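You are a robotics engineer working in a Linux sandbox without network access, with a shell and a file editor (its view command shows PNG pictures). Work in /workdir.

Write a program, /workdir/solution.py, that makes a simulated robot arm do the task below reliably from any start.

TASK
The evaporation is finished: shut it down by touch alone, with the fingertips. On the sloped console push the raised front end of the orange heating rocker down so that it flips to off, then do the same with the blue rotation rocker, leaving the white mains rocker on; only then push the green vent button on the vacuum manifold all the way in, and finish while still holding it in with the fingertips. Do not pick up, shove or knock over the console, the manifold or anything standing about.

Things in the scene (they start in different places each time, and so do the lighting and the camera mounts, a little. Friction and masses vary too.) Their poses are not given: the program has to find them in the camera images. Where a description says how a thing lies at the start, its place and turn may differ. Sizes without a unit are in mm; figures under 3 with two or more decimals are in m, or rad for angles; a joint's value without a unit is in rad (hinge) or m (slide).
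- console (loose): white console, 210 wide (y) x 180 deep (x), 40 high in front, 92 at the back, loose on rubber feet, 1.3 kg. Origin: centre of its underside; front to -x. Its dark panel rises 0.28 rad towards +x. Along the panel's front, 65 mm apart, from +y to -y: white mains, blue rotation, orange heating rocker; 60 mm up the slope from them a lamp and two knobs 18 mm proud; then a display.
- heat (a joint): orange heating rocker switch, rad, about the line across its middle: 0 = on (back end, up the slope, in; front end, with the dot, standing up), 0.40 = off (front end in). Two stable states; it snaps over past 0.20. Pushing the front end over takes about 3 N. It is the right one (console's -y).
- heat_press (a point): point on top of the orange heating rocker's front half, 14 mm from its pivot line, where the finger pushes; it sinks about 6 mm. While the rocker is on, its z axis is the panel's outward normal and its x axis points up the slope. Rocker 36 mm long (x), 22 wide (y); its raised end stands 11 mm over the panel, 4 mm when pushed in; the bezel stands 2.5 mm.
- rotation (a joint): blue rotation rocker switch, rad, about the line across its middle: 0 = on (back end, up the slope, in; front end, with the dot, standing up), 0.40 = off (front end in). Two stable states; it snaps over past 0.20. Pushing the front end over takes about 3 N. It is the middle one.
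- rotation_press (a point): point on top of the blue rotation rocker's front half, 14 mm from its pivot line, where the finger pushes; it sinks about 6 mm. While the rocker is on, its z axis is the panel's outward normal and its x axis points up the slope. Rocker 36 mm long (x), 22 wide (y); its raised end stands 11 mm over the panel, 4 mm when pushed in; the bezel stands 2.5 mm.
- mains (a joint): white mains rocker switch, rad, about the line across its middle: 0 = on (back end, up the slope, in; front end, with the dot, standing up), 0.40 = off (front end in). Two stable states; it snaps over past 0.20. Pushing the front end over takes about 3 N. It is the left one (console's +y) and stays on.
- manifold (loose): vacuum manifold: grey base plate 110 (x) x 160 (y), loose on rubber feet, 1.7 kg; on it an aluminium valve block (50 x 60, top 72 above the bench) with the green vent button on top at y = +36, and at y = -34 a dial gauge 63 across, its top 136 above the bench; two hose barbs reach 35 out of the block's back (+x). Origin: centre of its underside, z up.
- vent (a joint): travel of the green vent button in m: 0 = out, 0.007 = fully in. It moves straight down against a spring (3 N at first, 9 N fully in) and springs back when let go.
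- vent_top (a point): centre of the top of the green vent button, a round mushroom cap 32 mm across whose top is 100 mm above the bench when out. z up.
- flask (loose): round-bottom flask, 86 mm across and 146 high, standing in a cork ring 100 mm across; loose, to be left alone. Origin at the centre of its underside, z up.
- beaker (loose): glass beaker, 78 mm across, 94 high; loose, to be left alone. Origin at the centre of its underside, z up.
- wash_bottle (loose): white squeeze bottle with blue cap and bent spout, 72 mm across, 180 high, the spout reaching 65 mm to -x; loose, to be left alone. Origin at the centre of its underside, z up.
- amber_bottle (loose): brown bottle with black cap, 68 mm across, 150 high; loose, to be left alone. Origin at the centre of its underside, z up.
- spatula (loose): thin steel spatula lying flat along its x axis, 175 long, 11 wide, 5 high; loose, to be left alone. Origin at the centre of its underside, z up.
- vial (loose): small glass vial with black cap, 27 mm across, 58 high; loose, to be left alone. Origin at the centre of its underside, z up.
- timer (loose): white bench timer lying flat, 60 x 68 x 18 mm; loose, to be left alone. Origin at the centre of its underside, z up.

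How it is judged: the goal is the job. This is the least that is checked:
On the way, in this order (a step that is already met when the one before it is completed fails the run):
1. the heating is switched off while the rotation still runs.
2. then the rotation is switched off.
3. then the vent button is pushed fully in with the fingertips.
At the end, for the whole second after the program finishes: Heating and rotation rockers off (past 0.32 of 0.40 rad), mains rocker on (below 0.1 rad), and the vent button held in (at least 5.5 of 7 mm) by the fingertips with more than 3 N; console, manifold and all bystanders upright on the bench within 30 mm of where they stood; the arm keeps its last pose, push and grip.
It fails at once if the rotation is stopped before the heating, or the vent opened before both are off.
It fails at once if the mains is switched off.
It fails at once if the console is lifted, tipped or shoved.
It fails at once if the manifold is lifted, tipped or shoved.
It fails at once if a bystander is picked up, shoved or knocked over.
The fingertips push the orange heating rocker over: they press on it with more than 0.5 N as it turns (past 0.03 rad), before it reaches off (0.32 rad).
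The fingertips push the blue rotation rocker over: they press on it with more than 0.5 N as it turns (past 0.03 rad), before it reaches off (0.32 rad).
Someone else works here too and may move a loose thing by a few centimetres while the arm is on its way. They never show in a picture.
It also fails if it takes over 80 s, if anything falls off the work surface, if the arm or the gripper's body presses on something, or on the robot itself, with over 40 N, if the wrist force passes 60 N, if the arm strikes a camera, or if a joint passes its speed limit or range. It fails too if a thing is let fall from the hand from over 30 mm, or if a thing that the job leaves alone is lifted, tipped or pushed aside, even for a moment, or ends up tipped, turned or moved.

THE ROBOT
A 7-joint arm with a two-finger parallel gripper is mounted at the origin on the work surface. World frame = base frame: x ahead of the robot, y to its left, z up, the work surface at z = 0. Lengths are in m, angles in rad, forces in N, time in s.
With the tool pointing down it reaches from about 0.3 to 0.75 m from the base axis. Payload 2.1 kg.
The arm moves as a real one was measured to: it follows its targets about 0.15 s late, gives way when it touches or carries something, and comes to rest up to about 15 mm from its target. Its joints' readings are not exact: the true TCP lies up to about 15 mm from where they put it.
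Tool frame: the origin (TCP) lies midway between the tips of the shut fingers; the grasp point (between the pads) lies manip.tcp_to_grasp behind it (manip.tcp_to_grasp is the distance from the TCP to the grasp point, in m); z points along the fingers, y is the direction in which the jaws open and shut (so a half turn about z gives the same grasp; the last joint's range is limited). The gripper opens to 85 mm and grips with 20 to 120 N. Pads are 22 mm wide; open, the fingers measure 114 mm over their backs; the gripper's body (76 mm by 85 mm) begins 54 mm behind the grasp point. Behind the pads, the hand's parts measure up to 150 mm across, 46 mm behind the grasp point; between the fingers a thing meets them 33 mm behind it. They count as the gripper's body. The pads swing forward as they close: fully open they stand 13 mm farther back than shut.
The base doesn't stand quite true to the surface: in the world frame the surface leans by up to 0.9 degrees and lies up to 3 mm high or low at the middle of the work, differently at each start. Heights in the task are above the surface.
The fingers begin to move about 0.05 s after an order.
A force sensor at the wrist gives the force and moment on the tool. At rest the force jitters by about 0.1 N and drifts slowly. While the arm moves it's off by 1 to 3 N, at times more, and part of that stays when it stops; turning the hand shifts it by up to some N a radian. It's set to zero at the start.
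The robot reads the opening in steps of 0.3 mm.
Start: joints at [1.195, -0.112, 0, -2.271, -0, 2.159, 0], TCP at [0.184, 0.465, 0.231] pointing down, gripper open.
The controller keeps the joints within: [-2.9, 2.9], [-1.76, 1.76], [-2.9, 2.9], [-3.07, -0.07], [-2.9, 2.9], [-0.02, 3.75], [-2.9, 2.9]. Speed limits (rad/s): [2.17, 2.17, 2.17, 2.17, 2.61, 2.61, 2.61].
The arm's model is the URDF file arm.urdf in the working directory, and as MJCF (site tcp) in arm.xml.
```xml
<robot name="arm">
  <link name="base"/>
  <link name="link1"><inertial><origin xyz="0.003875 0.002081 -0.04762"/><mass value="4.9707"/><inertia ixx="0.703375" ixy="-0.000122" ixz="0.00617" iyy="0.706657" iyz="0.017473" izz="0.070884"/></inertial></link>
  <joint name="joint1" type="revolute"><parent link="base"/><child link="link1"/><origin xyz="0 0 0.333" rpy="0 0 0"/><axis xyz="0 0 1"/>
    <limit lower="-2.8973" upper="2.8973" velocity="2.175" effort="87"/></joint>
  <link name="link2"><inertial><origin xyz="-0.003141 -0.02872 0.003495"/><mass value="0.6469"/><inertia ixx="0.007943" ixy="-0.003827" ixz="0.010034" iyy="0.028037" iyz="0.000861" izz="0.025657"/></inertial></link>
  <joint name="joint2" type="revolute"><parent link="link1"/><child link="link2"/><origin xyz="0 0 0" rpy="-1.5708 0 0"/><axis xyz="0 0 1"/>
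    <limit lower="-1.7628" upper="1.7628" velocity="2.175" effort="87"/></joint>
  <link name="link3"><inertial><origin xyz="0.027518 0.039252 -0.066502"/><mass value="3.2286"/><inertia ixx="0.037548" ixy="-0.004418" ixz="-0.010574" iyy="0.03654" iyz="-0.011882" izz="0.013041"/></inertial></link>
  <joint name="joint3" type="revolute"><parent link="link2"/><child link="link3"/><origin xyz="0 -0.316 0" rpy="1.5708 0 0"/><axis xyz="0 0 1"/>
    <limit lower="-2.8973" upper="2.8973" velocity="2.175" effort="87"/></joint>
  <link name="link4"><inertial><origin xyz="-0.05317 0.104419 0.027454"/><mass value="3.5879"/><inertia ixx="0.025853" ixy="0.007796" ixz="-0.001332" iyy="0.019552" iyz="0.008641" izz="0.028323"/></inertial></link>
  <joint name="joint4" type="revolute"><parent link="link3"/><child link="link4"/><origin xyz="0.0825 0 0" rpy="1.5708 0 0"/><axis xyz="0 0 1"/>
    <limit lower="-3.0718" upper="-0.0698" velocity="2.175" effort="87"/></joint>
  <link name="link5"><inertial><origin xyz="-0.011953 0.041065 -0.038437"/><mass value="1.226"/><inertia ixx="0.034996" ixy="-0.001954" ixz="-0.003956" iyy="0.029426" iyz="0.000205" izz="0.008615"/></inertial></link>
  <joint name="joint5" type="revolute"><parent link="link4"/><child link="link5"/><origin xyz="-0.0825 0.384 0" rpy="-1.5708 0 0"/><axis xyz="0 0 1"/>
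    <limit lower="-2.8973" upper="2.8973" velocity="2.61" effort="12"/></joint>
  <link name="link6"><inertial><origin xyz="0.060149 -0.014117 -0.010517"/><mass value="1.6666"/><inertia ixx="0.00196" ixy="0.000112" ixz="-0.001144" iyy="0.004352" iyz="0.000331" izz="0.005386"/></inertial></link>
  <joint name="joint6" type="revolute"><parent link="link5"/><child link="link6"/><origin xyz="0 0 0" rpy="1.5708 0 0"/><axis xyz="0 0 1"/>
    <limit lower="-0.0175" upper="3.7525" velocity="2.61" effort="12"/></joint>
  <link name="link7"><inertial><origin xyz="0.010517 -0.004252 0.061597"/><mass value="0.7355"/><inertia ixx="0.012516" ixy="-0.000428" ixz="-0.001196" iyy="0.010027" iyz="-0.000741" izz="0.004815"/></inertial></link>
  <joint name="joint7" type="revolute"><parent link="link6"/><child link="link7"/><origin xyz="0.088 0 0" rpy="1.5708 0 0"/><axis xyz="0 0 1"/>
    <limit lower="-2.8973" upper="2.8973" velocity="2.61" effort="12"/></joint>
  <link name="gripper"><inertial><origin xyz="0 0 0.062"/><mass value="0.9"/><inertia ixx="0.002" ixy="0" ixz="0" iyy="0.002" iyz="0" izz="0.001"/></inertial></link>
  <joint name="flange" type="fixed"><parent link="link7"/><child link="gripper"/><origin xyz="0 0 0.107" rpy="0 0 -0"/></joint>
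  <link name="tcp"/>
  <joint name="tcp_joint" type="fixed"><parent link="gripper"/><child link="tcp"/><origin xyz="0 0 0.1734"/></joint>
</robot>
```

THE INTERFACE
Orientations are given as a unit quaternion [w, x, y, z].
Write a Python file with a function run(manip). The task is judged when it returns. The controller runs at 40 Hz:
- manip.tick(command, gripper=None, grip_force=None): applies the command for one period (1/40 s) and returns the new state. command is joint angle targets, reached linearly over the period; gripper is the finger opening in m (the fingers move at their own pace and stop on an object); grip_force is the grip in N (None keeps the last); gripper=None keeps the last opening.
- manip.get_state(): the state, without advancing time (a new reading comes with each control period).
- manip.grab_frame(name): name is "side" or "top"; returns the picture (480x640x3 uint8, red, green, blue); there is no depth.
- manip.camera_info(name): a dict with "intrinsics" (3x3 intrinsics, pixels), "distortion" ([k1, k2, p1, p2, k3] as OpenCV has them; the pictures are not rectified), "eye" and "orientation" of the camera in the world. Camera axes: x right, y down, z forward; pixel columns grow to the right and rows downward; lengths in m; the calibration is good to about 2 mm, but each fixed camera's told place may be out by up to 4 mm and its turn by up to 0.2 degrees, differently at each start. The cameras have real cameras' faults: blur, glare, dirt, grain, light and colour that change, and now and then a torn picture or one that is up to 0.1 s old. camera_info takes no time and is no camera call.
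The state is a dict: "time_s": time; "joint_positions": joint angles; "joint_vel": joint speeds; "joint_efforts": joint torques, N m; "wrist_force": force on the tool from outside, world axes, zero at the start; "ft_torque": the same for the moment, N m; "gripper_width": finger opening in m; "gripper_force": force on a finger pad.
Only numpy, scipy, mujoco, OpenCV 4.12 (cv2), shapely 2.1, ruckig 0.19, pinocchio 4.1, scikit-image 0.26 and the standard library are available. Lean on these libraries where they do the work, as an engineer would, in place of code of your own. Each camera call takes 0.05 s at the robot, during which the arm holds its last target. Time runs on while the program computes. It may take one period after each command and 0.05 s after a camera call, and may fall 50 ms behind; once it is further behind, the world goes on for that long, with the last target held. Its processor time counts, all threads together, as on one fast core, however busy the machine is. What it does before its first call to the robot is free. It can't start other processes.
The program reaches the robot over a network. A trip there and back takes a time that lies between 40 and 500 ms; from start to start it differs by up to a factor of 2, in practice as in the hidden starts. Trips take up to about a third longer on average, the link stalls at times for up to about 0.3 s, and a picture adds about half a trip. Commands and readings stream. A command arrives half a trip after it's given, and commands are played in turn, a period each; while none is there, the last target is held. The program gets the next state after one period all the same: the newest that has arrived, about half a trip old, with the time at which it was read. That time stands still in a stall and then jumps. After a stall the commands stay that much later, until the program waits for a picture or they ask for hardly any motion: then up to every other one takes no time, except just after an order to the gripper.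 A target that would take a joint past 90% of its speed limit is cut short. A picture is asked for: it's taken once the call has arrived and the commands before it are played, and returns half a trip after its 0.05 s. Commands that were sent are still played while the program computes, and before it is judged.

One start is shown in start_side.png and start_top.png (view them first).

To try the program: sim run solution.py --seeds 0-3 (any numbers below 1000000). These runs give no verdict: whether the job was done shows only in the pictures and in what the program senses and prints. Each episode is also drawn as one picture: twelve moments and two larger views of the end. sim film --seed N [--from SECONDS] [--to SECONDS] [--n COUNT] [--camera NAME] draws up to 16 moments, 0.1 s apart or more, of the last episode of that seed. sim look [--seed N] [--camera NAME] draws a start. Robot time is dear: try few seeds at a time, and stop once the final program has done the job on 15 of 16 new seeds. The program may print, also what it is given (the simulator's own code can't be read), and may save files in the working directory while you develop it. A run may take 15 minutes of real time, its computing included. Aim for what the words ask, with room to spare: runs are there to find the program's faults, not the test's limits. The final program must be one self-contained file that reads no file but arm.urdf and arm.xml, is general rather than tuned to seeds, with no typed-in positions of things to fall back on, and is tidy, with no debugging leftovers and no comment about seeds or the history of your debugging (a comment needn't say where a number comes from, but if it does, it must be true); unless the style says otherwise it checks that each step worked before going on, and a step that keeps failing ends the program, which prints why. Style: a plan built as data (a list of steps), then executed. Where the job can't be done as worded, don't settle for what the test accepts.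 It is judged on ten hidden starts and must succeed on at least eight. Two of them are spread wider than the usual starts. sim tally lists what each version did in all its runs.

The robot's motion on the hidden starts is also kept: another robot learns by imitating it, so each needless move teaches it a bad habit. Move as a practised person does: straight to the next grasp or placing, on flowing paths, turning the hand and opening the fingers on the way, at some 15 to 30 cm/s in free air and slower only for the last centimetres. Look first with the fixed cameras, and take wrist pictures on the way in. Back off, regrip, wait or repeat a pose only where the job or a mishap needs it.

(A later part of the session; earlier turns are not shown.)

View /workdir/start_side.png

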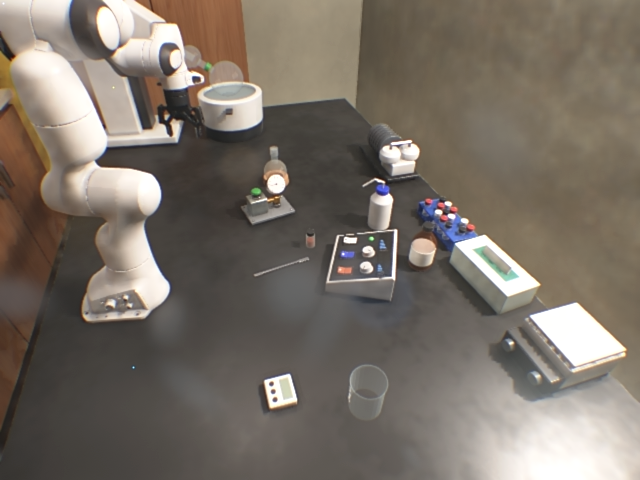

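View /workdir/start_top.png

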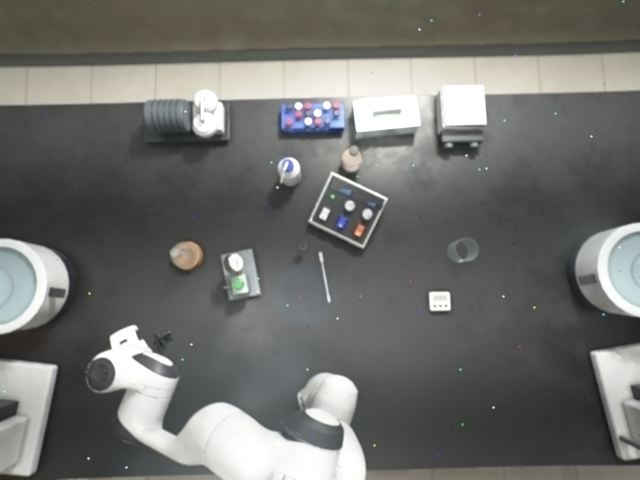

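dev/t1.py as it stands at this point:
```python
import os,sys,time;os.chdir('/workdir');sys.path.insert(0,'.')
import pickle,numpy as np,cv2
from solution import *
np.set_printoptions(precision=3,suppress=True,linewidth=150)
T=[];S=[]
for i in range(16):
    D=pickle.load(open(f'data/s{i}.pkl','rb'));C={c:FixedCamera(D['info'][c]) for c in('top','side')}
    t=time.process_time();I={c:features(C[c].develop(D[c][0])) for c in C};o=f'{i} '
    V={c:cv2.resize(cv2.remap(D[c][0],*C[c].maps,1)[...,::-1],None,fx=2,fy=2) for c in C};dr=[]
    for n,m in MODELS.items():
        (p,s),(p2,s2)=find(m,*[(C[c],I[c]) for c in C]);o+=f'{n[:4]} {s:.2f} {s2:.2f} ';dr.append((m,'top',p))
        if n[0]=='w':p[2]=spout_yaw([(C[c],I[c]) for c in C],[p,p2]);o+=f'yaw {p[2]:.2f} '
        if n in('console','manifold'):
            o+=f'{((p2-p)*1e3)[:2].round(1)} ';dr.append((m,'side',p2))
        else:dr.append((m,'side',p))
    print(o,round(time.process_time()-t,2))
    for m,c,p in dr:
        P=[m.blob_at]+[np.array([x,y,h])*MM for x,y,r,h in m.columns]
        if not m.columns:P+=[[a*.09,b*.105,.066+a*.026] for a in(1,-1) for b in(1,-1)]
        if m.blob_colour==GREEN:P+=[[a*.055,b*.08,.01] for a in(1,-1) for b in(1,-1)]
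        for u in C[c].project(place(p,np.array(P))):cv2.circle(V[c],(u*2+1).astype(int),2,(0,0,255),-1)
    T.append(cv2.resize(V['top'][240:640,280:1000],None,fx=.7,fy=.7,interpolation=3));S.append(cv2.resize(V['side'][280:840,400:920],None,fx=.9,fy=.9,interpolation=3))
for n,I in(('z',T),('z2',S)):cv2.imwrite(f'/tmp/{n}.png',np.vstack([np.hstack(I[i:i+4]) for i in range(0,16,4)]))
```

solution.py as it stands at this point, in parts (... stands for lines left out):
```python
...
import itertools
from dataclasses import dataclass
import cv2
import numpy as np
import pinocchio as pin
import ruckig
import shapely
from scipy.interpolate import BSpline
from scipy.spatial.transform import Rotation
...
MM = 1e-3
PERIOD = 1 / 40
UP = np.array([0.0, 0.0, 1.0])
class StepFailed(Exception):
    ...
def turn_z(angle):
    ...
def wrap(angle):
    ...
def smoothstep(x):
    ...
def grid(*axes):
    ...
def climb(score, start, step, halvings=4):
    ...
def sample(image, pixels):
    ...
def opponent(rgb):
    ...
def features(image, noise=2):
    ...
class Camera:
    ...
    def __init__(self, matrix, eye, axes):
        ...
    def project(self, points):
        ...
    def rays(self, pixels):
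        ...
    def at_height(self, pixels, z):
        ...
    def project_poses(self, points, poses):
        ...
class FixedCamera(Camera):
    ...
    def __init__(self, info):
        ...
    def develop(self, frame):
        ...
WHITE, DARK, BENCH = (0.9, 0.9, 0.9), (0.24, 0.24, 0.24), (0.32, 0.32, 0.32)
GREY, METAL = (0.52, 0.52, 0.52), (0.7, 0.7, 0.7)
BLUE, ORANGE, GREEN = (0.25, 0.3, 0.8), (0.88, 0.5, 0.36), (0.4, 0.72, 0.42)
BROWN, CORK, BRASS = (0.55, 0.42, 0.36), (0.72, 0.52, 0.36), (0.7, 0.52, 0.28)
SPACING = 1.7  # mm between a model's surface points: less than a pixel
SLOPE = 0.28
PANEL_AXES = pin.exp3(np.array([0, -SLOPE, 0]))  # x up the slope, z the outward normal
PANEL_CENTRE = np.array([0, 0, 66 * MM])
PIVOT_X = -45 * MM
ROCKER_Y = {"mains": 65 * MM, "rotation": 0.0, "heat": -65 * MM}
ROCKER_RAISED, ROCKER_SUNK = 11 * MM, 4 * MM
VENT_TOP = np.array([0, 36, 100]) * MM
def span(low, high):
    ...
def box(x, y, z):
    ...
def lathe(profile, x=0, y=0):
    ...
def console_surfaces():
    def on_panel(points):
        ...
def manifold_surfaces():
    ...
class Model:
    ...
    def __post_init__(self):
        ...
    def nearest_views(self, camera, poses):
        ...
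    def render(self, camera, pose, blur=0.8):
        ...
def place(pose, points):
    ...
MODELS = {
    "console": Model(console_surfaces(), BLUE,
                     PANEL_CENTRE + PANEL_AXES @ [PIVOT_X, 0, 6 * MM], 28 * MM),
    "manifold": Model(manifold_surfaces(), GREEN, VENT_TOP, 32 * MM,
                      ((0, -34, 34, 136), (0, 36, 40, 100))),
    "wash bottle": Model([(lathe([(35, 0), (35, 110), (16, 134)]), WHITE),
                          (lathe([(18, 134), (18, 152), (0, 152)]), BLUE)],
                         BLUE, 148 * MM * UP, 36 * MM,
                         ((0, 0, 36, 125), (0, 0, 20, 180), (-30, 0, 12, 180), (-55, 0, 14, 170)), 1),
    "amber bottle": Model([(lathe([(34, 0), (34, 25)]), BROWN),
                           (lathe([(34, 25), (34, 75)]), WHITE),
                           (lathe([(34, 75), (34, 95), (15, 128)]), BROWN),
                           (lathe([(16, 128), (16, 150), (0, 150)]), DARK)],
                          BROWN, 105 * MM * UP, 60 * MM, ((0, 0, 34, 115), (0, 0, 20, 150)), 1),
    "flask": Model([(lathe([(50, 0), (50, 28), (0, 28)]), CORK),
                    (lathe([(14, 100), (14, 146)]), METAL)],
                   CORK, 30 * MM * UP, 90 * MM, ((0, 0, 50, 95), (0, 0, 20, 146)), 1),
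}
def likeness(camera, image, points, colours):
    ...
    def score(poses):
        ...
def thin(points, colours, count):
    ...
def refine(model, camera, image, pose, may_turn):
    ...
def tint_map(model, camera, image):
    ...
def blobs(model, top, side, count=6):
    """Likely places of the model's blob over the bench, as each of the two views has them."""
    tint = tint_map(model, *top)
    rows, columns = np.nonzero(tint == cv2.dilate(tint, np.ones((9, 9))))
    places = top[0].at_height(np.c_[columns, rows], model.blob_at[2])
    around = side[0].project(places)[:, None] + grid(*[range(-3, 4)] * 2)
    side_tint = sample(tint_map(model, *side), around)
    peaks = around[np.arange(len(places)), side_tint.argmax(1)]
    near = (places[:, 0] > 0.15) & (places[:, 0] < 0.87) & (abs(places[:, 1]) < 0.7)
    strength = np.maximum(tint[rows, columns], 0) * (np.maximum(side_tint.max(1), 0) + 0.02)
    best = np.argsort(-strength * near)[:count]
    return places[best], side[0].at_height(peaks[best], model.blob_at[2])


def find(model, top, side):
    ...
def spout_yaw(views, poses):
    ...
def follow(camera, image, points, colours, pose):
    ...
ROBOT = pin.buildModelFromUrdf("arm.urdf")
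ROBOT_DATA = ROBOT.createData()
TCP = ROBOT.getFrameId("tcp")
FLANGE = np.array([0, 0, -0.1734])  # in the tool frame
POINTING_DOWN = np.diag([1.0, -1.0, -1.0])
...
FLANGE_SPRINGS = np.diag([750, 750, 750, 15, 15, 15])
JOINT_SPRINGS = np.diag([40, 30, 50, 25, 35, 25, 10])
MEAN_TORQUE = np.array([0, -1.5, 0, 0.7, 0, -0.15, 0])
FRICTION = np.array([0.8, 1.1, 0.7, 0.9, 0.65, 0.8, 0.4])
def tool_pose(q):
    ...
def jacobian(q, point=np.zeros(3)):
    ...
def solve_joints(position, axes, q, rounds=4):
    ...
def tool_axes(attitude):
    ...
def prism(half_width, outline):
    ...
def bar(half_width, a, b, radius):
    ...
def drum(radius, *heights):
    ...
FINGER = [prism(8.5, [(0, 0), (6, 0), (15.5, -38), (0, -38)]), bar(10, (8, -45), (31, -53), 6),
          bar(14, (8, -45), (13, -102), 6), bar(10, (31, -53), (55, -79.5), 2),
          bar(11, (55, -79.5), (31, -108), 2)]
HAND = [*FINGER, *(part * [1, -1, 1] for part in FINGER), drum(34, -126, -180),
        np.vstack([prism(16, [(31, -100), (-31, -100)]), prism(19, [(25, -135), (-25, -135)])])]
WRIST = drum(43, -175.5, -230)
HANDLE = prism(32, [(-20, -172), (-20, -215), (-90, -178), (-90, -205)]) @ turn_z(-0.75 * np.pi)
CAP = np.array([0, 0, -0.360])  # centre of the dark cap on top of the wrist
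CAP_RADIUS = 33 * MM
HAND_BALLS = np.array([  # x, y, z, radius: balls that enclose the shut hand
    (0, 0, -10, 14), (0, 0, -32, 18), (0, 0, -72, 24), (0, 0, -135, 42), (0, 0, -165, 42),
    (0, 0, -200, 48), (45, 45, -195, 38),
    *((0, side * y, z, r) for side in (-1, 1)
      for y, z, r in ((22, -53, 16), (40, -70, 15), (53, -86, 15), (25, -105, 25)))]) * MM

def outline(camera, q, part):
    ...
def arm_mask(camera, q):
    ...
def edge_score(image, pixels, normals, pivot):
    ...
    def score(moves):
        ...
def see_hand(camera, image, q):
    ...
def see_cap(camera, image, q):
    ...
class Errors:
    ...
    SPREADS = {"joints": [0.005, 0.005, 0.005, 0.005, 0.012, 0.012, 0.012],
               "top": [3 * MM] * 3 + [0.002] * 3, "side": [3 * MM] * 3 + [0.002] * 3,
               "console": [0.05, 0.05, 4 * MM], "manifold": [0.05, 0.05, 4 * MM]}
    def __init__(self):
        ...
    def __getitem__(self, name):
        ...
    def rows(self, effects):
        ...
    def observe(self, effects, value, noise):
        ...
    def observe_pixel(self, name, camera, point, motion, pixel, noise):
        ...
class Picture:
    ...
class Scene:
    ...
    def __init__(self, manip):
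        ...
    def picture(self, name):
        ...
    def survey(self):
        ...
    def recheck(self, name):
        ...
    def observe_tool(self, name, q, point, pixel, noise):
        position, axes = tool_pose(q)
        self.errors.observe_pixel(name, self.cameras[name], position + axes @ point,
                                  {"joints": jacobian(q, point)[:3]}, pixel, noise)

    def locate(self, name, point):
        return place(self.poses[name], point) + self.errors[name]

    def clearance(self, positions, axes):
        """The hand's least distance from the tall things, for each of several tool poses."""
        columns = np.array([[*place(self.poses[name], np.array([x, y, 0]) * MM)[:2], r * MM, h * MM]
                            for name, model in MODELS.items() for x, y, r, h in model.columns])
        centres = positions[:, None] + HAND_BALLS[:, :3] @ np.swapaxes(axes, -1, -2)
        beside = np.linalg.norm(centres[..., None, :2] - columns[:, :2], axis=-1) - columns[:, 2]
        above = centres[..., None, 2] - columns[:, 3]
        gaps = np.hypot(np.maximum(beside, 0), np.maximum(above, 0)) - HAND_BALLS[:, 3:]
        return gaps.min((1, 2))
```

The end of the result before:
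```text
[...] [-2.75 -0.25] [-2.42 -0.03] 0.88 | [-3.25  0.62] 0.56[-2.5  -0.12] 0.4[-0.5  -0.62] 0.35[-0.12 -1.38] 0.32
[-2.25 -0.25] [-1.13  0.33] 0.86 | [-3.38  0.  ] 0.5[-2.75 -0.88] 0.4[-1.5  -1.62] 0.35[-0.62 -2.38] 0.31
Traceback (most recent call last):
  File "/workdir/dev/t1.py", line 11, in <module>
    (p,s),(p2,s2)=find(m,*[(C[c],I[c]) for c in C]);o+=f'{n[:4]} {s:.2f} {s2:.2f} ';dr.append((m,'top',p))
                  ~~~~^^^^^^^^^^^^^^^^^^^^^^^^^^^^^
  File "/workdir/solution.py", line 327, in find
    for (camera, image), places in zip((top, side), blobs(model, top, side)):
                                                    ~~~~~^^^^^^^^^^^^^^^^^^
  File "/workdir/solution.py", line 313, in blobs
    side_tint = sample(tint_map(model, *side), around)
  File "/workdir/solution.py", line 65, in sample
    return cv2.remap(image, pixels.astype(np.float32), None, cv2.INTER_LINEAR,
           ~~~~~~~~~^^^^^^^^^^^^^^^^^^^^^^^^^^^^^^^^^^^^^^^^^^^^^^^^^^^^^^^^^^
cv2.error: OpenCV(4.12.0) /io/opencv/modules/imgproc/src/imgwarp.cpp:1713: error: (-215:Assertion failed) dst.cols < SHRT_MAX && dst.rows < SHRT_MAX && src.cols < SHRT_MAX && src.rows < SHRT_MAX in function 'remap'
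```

```bash
cd /workdir; python - <<'E'
s=open('solution.py').read()
s=s.replace('''np.nonzero(tint == cv2.dilate(tint, np.ones((9, 9))))
    places = top[0].at_height(np.c_[columns, rows], model.blob_at[2])
''','''np.nonzero((tint == cv2.dilate(tint, np.ones((9, 9)))) & (tint > 1e-3))
    places = top[0].at_height(np.c_[columns, rows], model.blob_at[2])
''').replace("np.maximum(tint[rows, columns], 0) *","tint[rows, columns] *").replace("CAP_RADIUS = 33","CAP_RADIUS = 31")
open('solution.py','w').write(s)
E
cat >> solution.py <<'E'


# ---------------------------------------------------------------- moving

TRAVEL_SPEED, NEAR_SPEED, PUSH_SPEED = 0.28, 0.15, 0.022
CLEARANCE = 35 * MM
PUSH_START = 17 * MM  # a push begins this far from where the control bottoms out
MAX_LEAD = 30 * MM    # of the target over the felt fingertip: it bounds the force


class Path:
    """A smooth line that rounds off the corners, along which the hand changes its attitude."""

    def __init__(self, corners, first, last):
        knots = np.r_[0, 0, np.linspace(0, 1, len(corners) - 1), 1, 1]
        self.points = BSpline(knots, np.array(corners), 2)(np.linspace(0, 1, 300))
        self.run = np.r_[0, np.linalg.norm(np.diff(self.points, axis=0), axis=1).cumsum()]
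        self.length, self.first, self.last = self.run[-1], first, last

    def at(self, distance):
        position = np.array([np.interp(distance, self.run, axis) for axis in self.points.T])
        return position, self.first + (self.last - self.first) * smoothstep(distance / self.length)


class Arm:
    """Streams tool poses to the robot, making up for the joints' errors and their friction."""

    def __init__(self, manip, errors):
        self.manip, self.errors = manip, errors
        self.state = manip.get_state()
        self.target = np.array(self.state["joint_positions"], float)
        self.sliding = np.zeros(7)  # per joint, -1 to 1: the way it last moved
        self.command = self.target.copy()

    @property
    def joints(self):
        return self.target + self.errors["joints"]

    def pose(self):
        """The position and attitude that the tool is told to have."""
        position, axes = tool_pose(self.joints)
        lean = np.cross(axes[:, 2], UP)
        lean *= np.arccos(min(1, -axes[2, 2])) / (np.linalg.norm(lean) + 1e-12)
        ahead = pin.exp3(-lean) @ axes[:, 0]
        return position, lean + UP * np.arctan2(ahead[1], ahead[0])

    def felt_tip(self):
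        return tool_pose(self.state["joint_positions"] + self.errors["joints"])[0]

    def step(self, position, attitude):
        q = solve_joints(position, tool_axes(attitude), self.joints, 2)
        target = q - self.errors["joints"]
        self.sliding = np.clip(self.sliding + np.clip((target - self.target) / 0.001, -0.3, 0.3), -1, 1)
        self.target = target
        rows = jacobian(q, FLANGE)
        springs = rows.T @ FLANGE_SPRINGS @ rows + JOINT_SPRINGS
        command = target + np.linalg.solve(springs, MEAN_TORQUE + FRICTION * self.sliding)
        limit = 0.7 * ROBOT.velocityLimit * PERIOD
        self.command = self.command + np.clip(command - self.command, -limit, limit)
        self.state = self.manip.tick(self.command, gripper=0.0, grip_force=60)

    def sweep(self, path, speed, end_speed=0.0):
        request, timing = ruckig.InputParameter(1), ruckig.Trajectory(1)
        request.target_position, request.target_velocity = [path.length], [end_speed]
        turn = np.linalg.norm(path.last - path.first) + 1e-6
        request.max_velocity = [max(min(speed, 0.7 * path.length / turn), end_speed)]
        request.max_acceleration, request.max_jerk = [0.6], [3.0]
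        ruckig.Ruckig(1).calculate(request, timing)
        for time in np.linspace(0, timing.duration, int(timing.duration / PERIOD) + 2)[1:]:
            self.step(*path.at(timing.at_time(time)[0][0]))

    def push(self, aim, force):
        """Push in until the force is felt; gives the heights over the bottom and forces on the way."""
        height, trim, trace = PUSH_START, np.zeros(3), []
        while len(trace) < 6 / PERIOD:
            offset = self.felt_tip() - aim.bottom
            felt = offset @ aim.normal
            trace.append((felt, self.state["wrist_force"] @ aim.normal))
            heights, forces = np.array(trace).T
            forces = forces - np.median(forces[:20])
            if forces[-2:].min() > force or felt < -15 * MM:
                break
            if 9 * MM < felt < PUSH_START + 5 * MM:
                trim -= PERIOD * np.clip(offset - felt * aim.normal, -5 * MM, 5 * MM)
            height -= PERIOD * np.clip((MAX_LEAD - (felt - height)) / 0.5, 0, PUSH_SPEED)
            self.step(aim.bottom + trim + height * aim.normal, aim.attitude)
        return heights, forces


# ---------------------------------------------------------------- aiming

@dataclass
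class Aim:
    bottom: np.ndarray  # the fingertips' place with the control fully in
    normal: np.ndarray  # the control is pushed against this direction
    attitude: np.ndarray

    def above(self, height):
        return self.bottom + height * self.normal


@dataclass
class Rocker:
    name: str
    thing = "console"
    hover = 45 * MM

    def stances(self):
        """Leans of the hand in the console's axes, each with a cost: best square to the panel."""
        return [(np.array([roll, -pitch, 0]), 4 * (SLOPE - pitch) + 30 * (SLOPE - pitch) ** 2 + 10 * abs(roll))
                for pitch, roll in grid((SLOPE, 0.2, 0.12, 0.04), (0, -0.15, 0.15))]

    def aim(self, scene, attitude, shift=0.0):
        panel = turn_z(scene.poses["console"][2]) @ PANEL_AXES
        axes = panel.T @ tool_axes(attitude)
        tip = grid((-11 * MM, 11 * MM), (-7.5 * MM, 7.5 * MM), [0]) @ axes.T
        # The more upright the hand, the more it is the tips' up-slope edge that pushes.
        along = -13 * MM + axes[0, 2] / SLOPE * (tip[:, 0].max() - 2 * MM) + shift
        point = [PIVOT_X + along, ROCKER_Y[self.name], ROCKER_SUNK - tip[:, 2].min()]
        return Aim(scene.locate("console", PANEL_CENTRE + PANEL_AXES @ point), panel[:, 2], attitude)


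@dataclass
class Button:
    name: str
    thing = "manifold"
    hover = 68 * MM
    travel = 7 * MM

    def stances(self):
        """Leans of the hand, each with a cost: best upright."""
        return [(lean, 10 * np.linalg.norm(lean)) for lean in grid(*[(0, -0.15, 0.15)] * 2, [0])]

    def aim(self, scene, attitude, shift=0.0):
        return Aim(scene.locate("manifold", VENT_TOP - self.travel * UP), UP, attitude)


class Operator:
    """Carries out the steps of a plan."""

    def __init__(self, manip):
        self.scene = Scene(manip)
        self.arm = Arm(manip, self.scene.errors)
        self.attitude = None

    def choose_attitude(self, controls):
        """The attitude for pushing the controls: in reach, clear of things, easy to see and to take."""
        _, now = self.arm.pose()
        heading = self.scene.poses[controls[0].thing][2]
        if isinstance(controls[0], Rocker):
            yaws = now[2] + wrap(heading + np.arange(4) * np.pi / 2 - now[2])
        else:
            yaws = now[2] + np.arange(-3, 4) * np.pi / 6
        options = []
        for (lean, cost), yaw in itertools.product(controls[0].stances(), yaws):
            attitude = turn_z(heading) @ lean + yaw * UP
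            axes = tool_axes(attitude)
            aims = [control.aim(self.scene, attitude) for control in controls]
            places = np.array([aim.above(h) for aim in aims for h in (0, controls[0].hover)])
            own = isinstance(controls[0], Button)
            gap = self.scene.clearance(places, axes, ignore=controls[0].thing).min()
            sight = places[0] - self.scene.cameras["side"].eye
            edge_on = abs(axes[:2, 1] @ sight[:2]) / np.linalg.norm(sight[:2])
            cost += 0.5 * abs(yaw - now[2]) + 0.7 * edge_on + 5 * (max(0, CLEARANCE - gap) / CLEARANCE * 2) ** 2
            options.append((cost, gap, attitude, places))
        for _, gap, attitude, places in sorted(options, key=lambda option: option[0]):
            if gap > 3 * MM and all(self.reachable(place, attitude) for place in places):
                return attitude
        raise StepFailed(f"there is no clear way to reach the {controls[0].name}")

    def reachable(self, position, attitude):
        q = solve_joints(position, tool_axes(attitude), self.arm.joints, 14)
        return np.linalg.norm(tool_pose(q)[0] - position) < MM and q[3] < -0.75 and abs(q[6]) < 2.6

    def survey(self):
        for attempts_left in (2, 1, 0):
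            try:
                return self.scene.survey()
            except StepFailed:
                if not attempts_left:
                    raise

    def go_over(self, *controls):
        """Travel to just over the first control, on the lowest arc that clears the tall things."""
        self.attitude = self.choose_attitude(controls)
        aim = controls[0].aim(self.scene, self.attitude)
        (start, first), end = self.arm.pose(), aim.above(controls[0].hover)
        options = []
        for height in np.arange(0.18, 0.36, 0.03):
            rise = [start + (height - start[2]) * UP] if height > start[2] else []
            path = Path([start, *rise, end + (height - end[2]) * UP, end], first, self.attitude)
            poses = [path.at(distance) for distance in np.linspace(0, path.length, 40)]
            gaps = self.scene.clearance(np.array([position for position, _ in poses]),
                                        np.array([tool_axes(attitude) for _, attitude in poses]))
            options.append((gaps.min(), path))
            if gaps.min() > min(CLEARANCE, gaps[0], gaps[-1]) - 2 * MM:
                break
        self.arm.sweep(max(options, key=lambda option: option[0])[1], TRAVEL_SPEED)

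    def recheck(self, *controls):
        before = self.scene.poses[controls[0].thing]
        self.scene.recheck(controls[0].thing)
        if self.scene.poses[controls[0].thing] is not before:
            self.attitude = self.choose_attitude(controls)

    def close_in(self, aim):
        """Swing onto the line of the push, lifting off first if the fingertips are low."""
        start, first = self.arm.pose()
        height = (start - aim.bottom) @ aim.normal
        last = first + wrap(aim.attitude - first)
        if height < PUSH_START:
            corners = [start + (35 * MM - height) * aim.normal, aim.above(35 * MM)]
        else:
            corners = [aim.above(max(0.8 * height, 30 * MM))]
        self.arm.sweep(Path([start, *corners, aim.above(PUSH_START)], first, last), NEAR_SPEED, PUSH_SPEED)

    def switch_off(self, rocker):
        aim = rocker.aim(self.scene, self.attitude)
        self.close_in(aim)
        heights, forces = self.arm.push(aim, 8)
        print(rocker.name, heights[-1], forces[-1])

    def hold_in(self, button):
        aim = button.aim(self.scene, self.attitude)
        self.close_in(aim)
        heights, forces = self.arm.push(aim, 12)
        print(button.name, heights[-1], forces[-1])
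        for _ in range(30):
            self.arm.step(*self.arm.pose())


HEAT, ROTATION, VENT = Rocker("heat"), Rocker("rotation"), Button("vent")

PLAN = [
    (Operator.survey,),
    (Operator.go_over, HEAT, ROTATION),
    (Operator.recheck, HEAT, ROTATION),
    (Operator.switch_off, HEAT),
    (Operator.switch_off, ROTATION),
    (Operator.go_over, VENT),
    (Operator.recheck, VENT),
    (Operator.hold_in, VENT),
]


def run(manip):
    operator = Operator(manip)
    for action, *controls in PLAN:
        try:
            action(operator, *controls)
        except StepFailed as reason:
            print(f"Stopped at {action.__name__}: {reason}")
            return
    print("Heating and rotation are off, and the vent is held in.")
E
python - <<'E'
s=open('/workdir/solution.py').read()
s=s.replace("def clearance(self, positions, axes):","def clearance(self, positions, axes, ignore=None):").replace("for name, model in MODELS.items() for x, y, r, h in model.columns])","for name, model in MODELS.items() if name != ignore\n                            for x, y, r, h in model.columns])").replace("            own = isinstance(controls[0], Button)\n","")
open('/workdir/solution.py','w').write(s)
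E
cat > dev/tail.py <<'E'


# ---- development logging
import pickle, time as _t
_run = run
class _Spy:
    def __init__(s, m): s.m=m; s.L={'info':{c:m.camera_info(c) for c in('top','side')},'log':[],'pics':[],'push':[],'ev':[]}
    def __getattr__(s, n): return getattr(s.m, n)
    def tick(s, q, **k):
        st=s.m.tick(q, **k); s.L['log'].append((np.array(q), s.op.arm.target.copy(), st)); return st
    def grab_frame(s, n):
        im=s.m.grab_frame(n); s.L['pics'].append((n, im, s.m.get_state(), len(s.L['log']))); return im
def run(manip):
    spy=_Spy(manip); oi=Operator.__init__; op=Arm.push
    def init(self, m): spy.op=self; oi(self, m)
    def push(self, aim, *a):
        i=len(spy.L['log']); r=op(self, aim, *a); spy.L['push'].append((i,len(spy.L['log']),aim.bottom,aim.normal,aim.attitude,self.errors.mean.copy(),r,dict(spy.op.scene.poses))); return r
    Operator.__init__=init; Arm.push=push
    try: _run(spy)
    finally:
        Operator.__init__=oi; Arm.push=op
        pickle.dump(spy.L, open('data/run_tmp_%d.pkl'%_t.time_ns(),'wb'))
E
cat > dev/go.sh <<'E'
cd /workdir; cat solution.py dev/tail.py > dev/logged.py
for s in "$@"; do sim run dev/logged.py --seeds $s | grep -v '^1 run'; mv data/run_tmp_* data/r$s.pkl; done
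E
cat > dev/dry.py <<'E'
import os,sys,time;os.chdir('/workdir');sys.path.insert(0,'.')
import pickle,numpy as np
from solution import *
np.set_printoptions(precision=2,suppress=True,linewidth=170)
class Fake:
    def __init__(s,D):s.D=D;s.q=D['state']['joint_positions'];s.Q=[]
    def camera_info(s,n):return s.D['info'][n]
    def grab_frame(s,n):return s.D[n][0]
    def get_state(s):return dict(joint_positions=s.q,wrist_force=np.zeros(3))
    def tick(s,q,**k):s.q=q;s.Q.append(q);return s.get_state()
for i in range(16):
    m=Fake(pickle.load(open(f'data/s{i}.pkl','rb')));o=Operator(m);o.survey();r=f'{i} '
    for cs in((HEAT,ROTATION),(VENT,)):
        n=len(m.Q);o.go_over(*cs);a=cs[-1].aim(o.scene,o.attitude);P=[tool_pose(q) for q in m.Q[n:]]
        g=o.scene.clearance(np.array([p for p,_ in P]),np.array([p for _,p in P])).min()
        r+=f'| lean {np.linalg.norm(o.attitude[:2]):.2f} yaw {o.attitude[2]:.1f} T {(len(m.Q)-n)/40:.1f} gap {g*1e3:.0f} {1e3*o.scene.clearance(a.bottom[None],tool_axes(a.attitude))[0]:.0f} q {m.q} '
        o.close_in(a);o.arm.sweep(Path([a.above(PUSH_START),a.above(.005),a.bottom],a.attitude,a.attitude),.05)
    print(r,(abs(np.diff(m.Q,axis=0))*40/ROBOT.velocityLimit).max().round(2))
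E
export OMP_NUM_THREADS=1; python dev/t1.py; python dev/dry.py
```

```text
0 cons 0.66 0.56 [-3.5  4.5] mani 0.62 0.52 [-3.5  3. ] wash 0.71 0.80 yaw -0.58 ambe 0.51 0.41 flas 0.48 0.44  0.57
1 cons 0.70 0.63 [  4. -10.] mani 0.56 0.54 [ 2.5 -9. ] wash 0.52 0.15 yaw -0.98 ambe 0.54 0.50 flas 0.56 0.53  0.49
2 cons 0.73 0.48 [-1.5  4.5] mani 0.54 0.41 [-2.  3.] wash 0.73 0.76 yaw -0.58 ambe 0.49 0.38 flas 0.57 0.56  0.64
3 cons 0.66 0.33 [ 0.  -2.5] mani 0.52 0.44 [-0.5  2.5] wash 0.54 0.46 yaw -1.06 ambe 0.49 0.20 flas 0.46 0.54  0.44
4 cons 0.76 0.59 [1.5 2.5] mani 0.56 0.56 [4. 8.] wash 0.72 0.74 yaw -0.10 ambe 0.52 0.41 flas 0.52 0.56  0.45
5 cons 0.69 0.59 [ 1. -3.] mani 0.42 0.42 [ 2.5 17.5] wash 0.51 0.71 yaw 0.14 ambe 0.49 0.34 flas 0.47 0.42  0.58
6 cons 0.75 0.71 [4.  6.5] mani 0.60 0.66 [ 4.5 11. ] wash 0.73 0.78 yaw 0.38 ambe 0.55 0.60 flas 0.48 0.58  0.57
7 cons 0.74 0.24 [-1.5  4. ] mani 0.58 0.54 [ 2.  15.5] wash 0.50 0.75 yaw -0.34 ambe 0.38 0.27 flas 0.49 0.45  0.41
8 cons 0.73 0.65 [-1.5 -4. ] mani 0.57 0.64 [-1.  -0.5] wash 0.71 0.73 yaw 0.38 ambe 0.53 0.57 flas 0.54 0.31  0.44
9 cons 0.63 0.56 [-8.   0.5] mani 0.53 0.51 [-8.   4.5] wash 0.55 0.78 yaw -0.26 ambe 0.45 0.46 flas 0.48 0.59  0.35
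10 cons 0.70 0.66 [-0.5 15. ] mani 0.59 0.57 [ 2. 10.] wash 0.74 0.76 yaw -0.18 ambe 0.50 0.42 flas 0.49 0.56  0.36
11 cons 0.61 0.61 [6. 2.] mani 0.51 0.61 [7.5 5. ] wash 0.31 0.70 yaw 0.30 ambe 0.41 0.57 flas 0.45 0.53  0.42
12 cons 0.70 0.67 [-3.5  5. ] mani 0.61 0.64 [-7.  5.] wash 0.69 0.79 yaw 0.22 ambe 0.53 0.53 flas 0.54 0.66  0.41
13 cons 0.70 0.50 [-5.  0.] mani 0.49 0.44 [-4.5  5.5] wash 0.71 0.76 yaw -0.58 ambe 0.42 0.37 flas 0.38 0.51  0.4
14 cons 0.68 0.64 [-0.5 -3. ] mani 0.59 0.63 [ 1.5 -3. ] wash 0.59 0.77 yaw -0.26 ambe 0.39 0.41 flas 0.54 0.64  0.35
15 cons 0.72 0.51 [-1.5 -3.5] mani 0.41 0.55 [-2.5 -4.5] wash 0.63 0.80 yaw -0.34 ambe 0.28 0.40 flas 0.42 0.52  0.52
0 | lean 0.28 yaw 1.7 T 2.1 gap 100 157 q [ 0.53  0.7   0.04 -1.43  0.08  1.88 -1.23] | lean 0.00 yaw 1.7 T 2.5 gap 36 -11 q [-0.28 -0.18  0.02 -2.55  0.02  2.39 -2.03]  0.43
1 | lean 0.19 yaw -0.8 T 4.0 gap 30 4 q [-0.66  0.49  0.05 -1.81  0.18  2.21  0.04] | lean 0.00 yaw -1.3 T 3.6 gap -2 -11 q [ 0.4  -0.06 -0.02 -2.42 -0.02  2.37  1.71]  0.38
2 | lean 0.28 yaw 0.6 T 2.8 gap 71 102 q [ 0.11  0.63  0.07 -1.58  0.25  2.09 -0.54] | lean 0.00 yaw 1.1 T 2.8 gap 37 -11 q [-0.63  0.16  0.02 -2.14 -0.01  2.31 -1.7 ]  0.37
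3 | lean 0.28 yaw 0.9 T 3.1 gap 128 136 q [-0.19  0.12 -0.02 -2.38 -0.37  2.36 -0.85] | lean 0.00 yaw 0.9 T 2.1 gap 36 -10 q [ 0.27  0.02 -0.02 -2.31  0.01  2.35 -0.68]  0.35
4 | lean 0.32 yaw 0.5 T 3.1 gap 41 66 q [-0.05  0.72  0.09 -1.46  0.31  2.16 -0.68] | lean 0.00 yaw 1.0 T 1.8 gap 40 -8 q [-0.28  0.25  0.02 -2.   -0.01  2.26 -1.3 ]  0.42
5 | lean 0.28 yaw 1.1 T 3.8 gap 76 167 q [-0.38  0.93  0.02 -1.02  0.01  1.69 -1.48] | lean 0.00 yaw 1.1 T 3.1 gap 41 -6 q [ 0.63  0.14 -0.02 -2.14 -0.    2.29 -0.46]  0.6
6 | lean 0.28 yaw 0.9 T 2.9 gap 108 136 q [-0.11  0.13  0.05 -2.43  0.53  2.67 -1.44] | lean 0.00 yaw 0.9 T 1.8 gap 41 -8 q [-0.35  0.19  0.02 -2.07 -0.01  2.28 -1.25]  0.39
7 | lean 0.28 yaw 0.6 T 3.6 gap 120 161 q [-0.43  0.64  0.05 -1.54  0.14  1.96 -1.03] | lean 0.00 yaw 1.1 T 2.6 gap 39 -7 q [ 0.47  0.22 -0.02 -2.04  0.    2.26 -0.61]  0.43
8 | lean 0.28 yaw 1.5 T 2.5 gap 103 156 q [ 0.2   0.36  0.08 -2.06  0.41  2.48 -1.59] | lean 0.00 yaw 1.5 T 2.6 gap 36 -10 q [-0.44  0.33  0.02 -1.89 -0.01  2.22 -1.96]  0.44
9 | lean 0.28 yaw 0.6 T 3.6 gap 59 117 q [-0.31  0.98  0.05 -0.95  0.13  1.72 -0.95] | lean 0.00 yaw 1.1 T 2.1 gap 35 -10 q [ 0.23  0.35 -0.02 -1.85  0.01  2.22 -0.92]  0.64
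10 | lean 0.28 yaw 1.3 T 2.4 gap 157 134 q [ 0.38  0.72  0.05 -1.4   0.14  1.9  -1.01] | lean 0.00 yaw 1.3 T 2.6 gap 40 -10 q [-0.45  0.2   0.02 -2.07 -0.01  2.28 -1.79]  0.43
11 | lean 0.28 yaw 1.2 T 1.6 gap 344 322 q [ 0.83 -0.08  0.01 -2.68 -0.58  2.65  0.14] | lean 0.00 yaw 1.2 T 3.5 gap 38 -9 q [-0.56  0.3   0.02 -1.93 -0.01  2.24 -1.76]  0.36
12 | lean 0.20 yaw 0.2 T 3.8 gap 241 309 q [-0.64  0.27  0.05 -2.22  0.27  2.63 -0.97] | lean 0.00 yaw 1.2 T 2.5 gap 35 -11 q [ 0.32  0.42 -0.02 -1.74  0.01  2.17 -0.88]  0.38
13 | lean 0.28 yaw 0.8 T 3.0 gap 213 160 q [-0.11  0.06 -0.03 -2.55 -0.53  2.81 -0.43] | lean 0.00 yaw 1.3 T 2.0 gap 36 -9 q [ 0.41  0.38 -0.02 -1.8   0.01  2.19 -0.89]  0.32
14 | lean 0.28 yaw 1.6 T 3.5 gap 61 168 q [-0.4   0.32  0.07 -2.2   0.24  2.78 -2.16] | lean 0.00 yaw 1.6 T 2.0 gap 37 -11 q [ 0.26 -0.07 -0.02 -2.43 -0.    2.37 -1.34]  0.38
15 | lean 0.28 yaw 1.7 T 2.3 gap 142 191 q [ 0.53  0.29 -0.06 -2.24 -0.24  2.8  -1.01] | lean 0.00 yaw 1.2 T 3.3 gap 38 -12 q [-0.5   0.44  0.02 -1.73 -0.01  2.18 -1.67]  0.29
```

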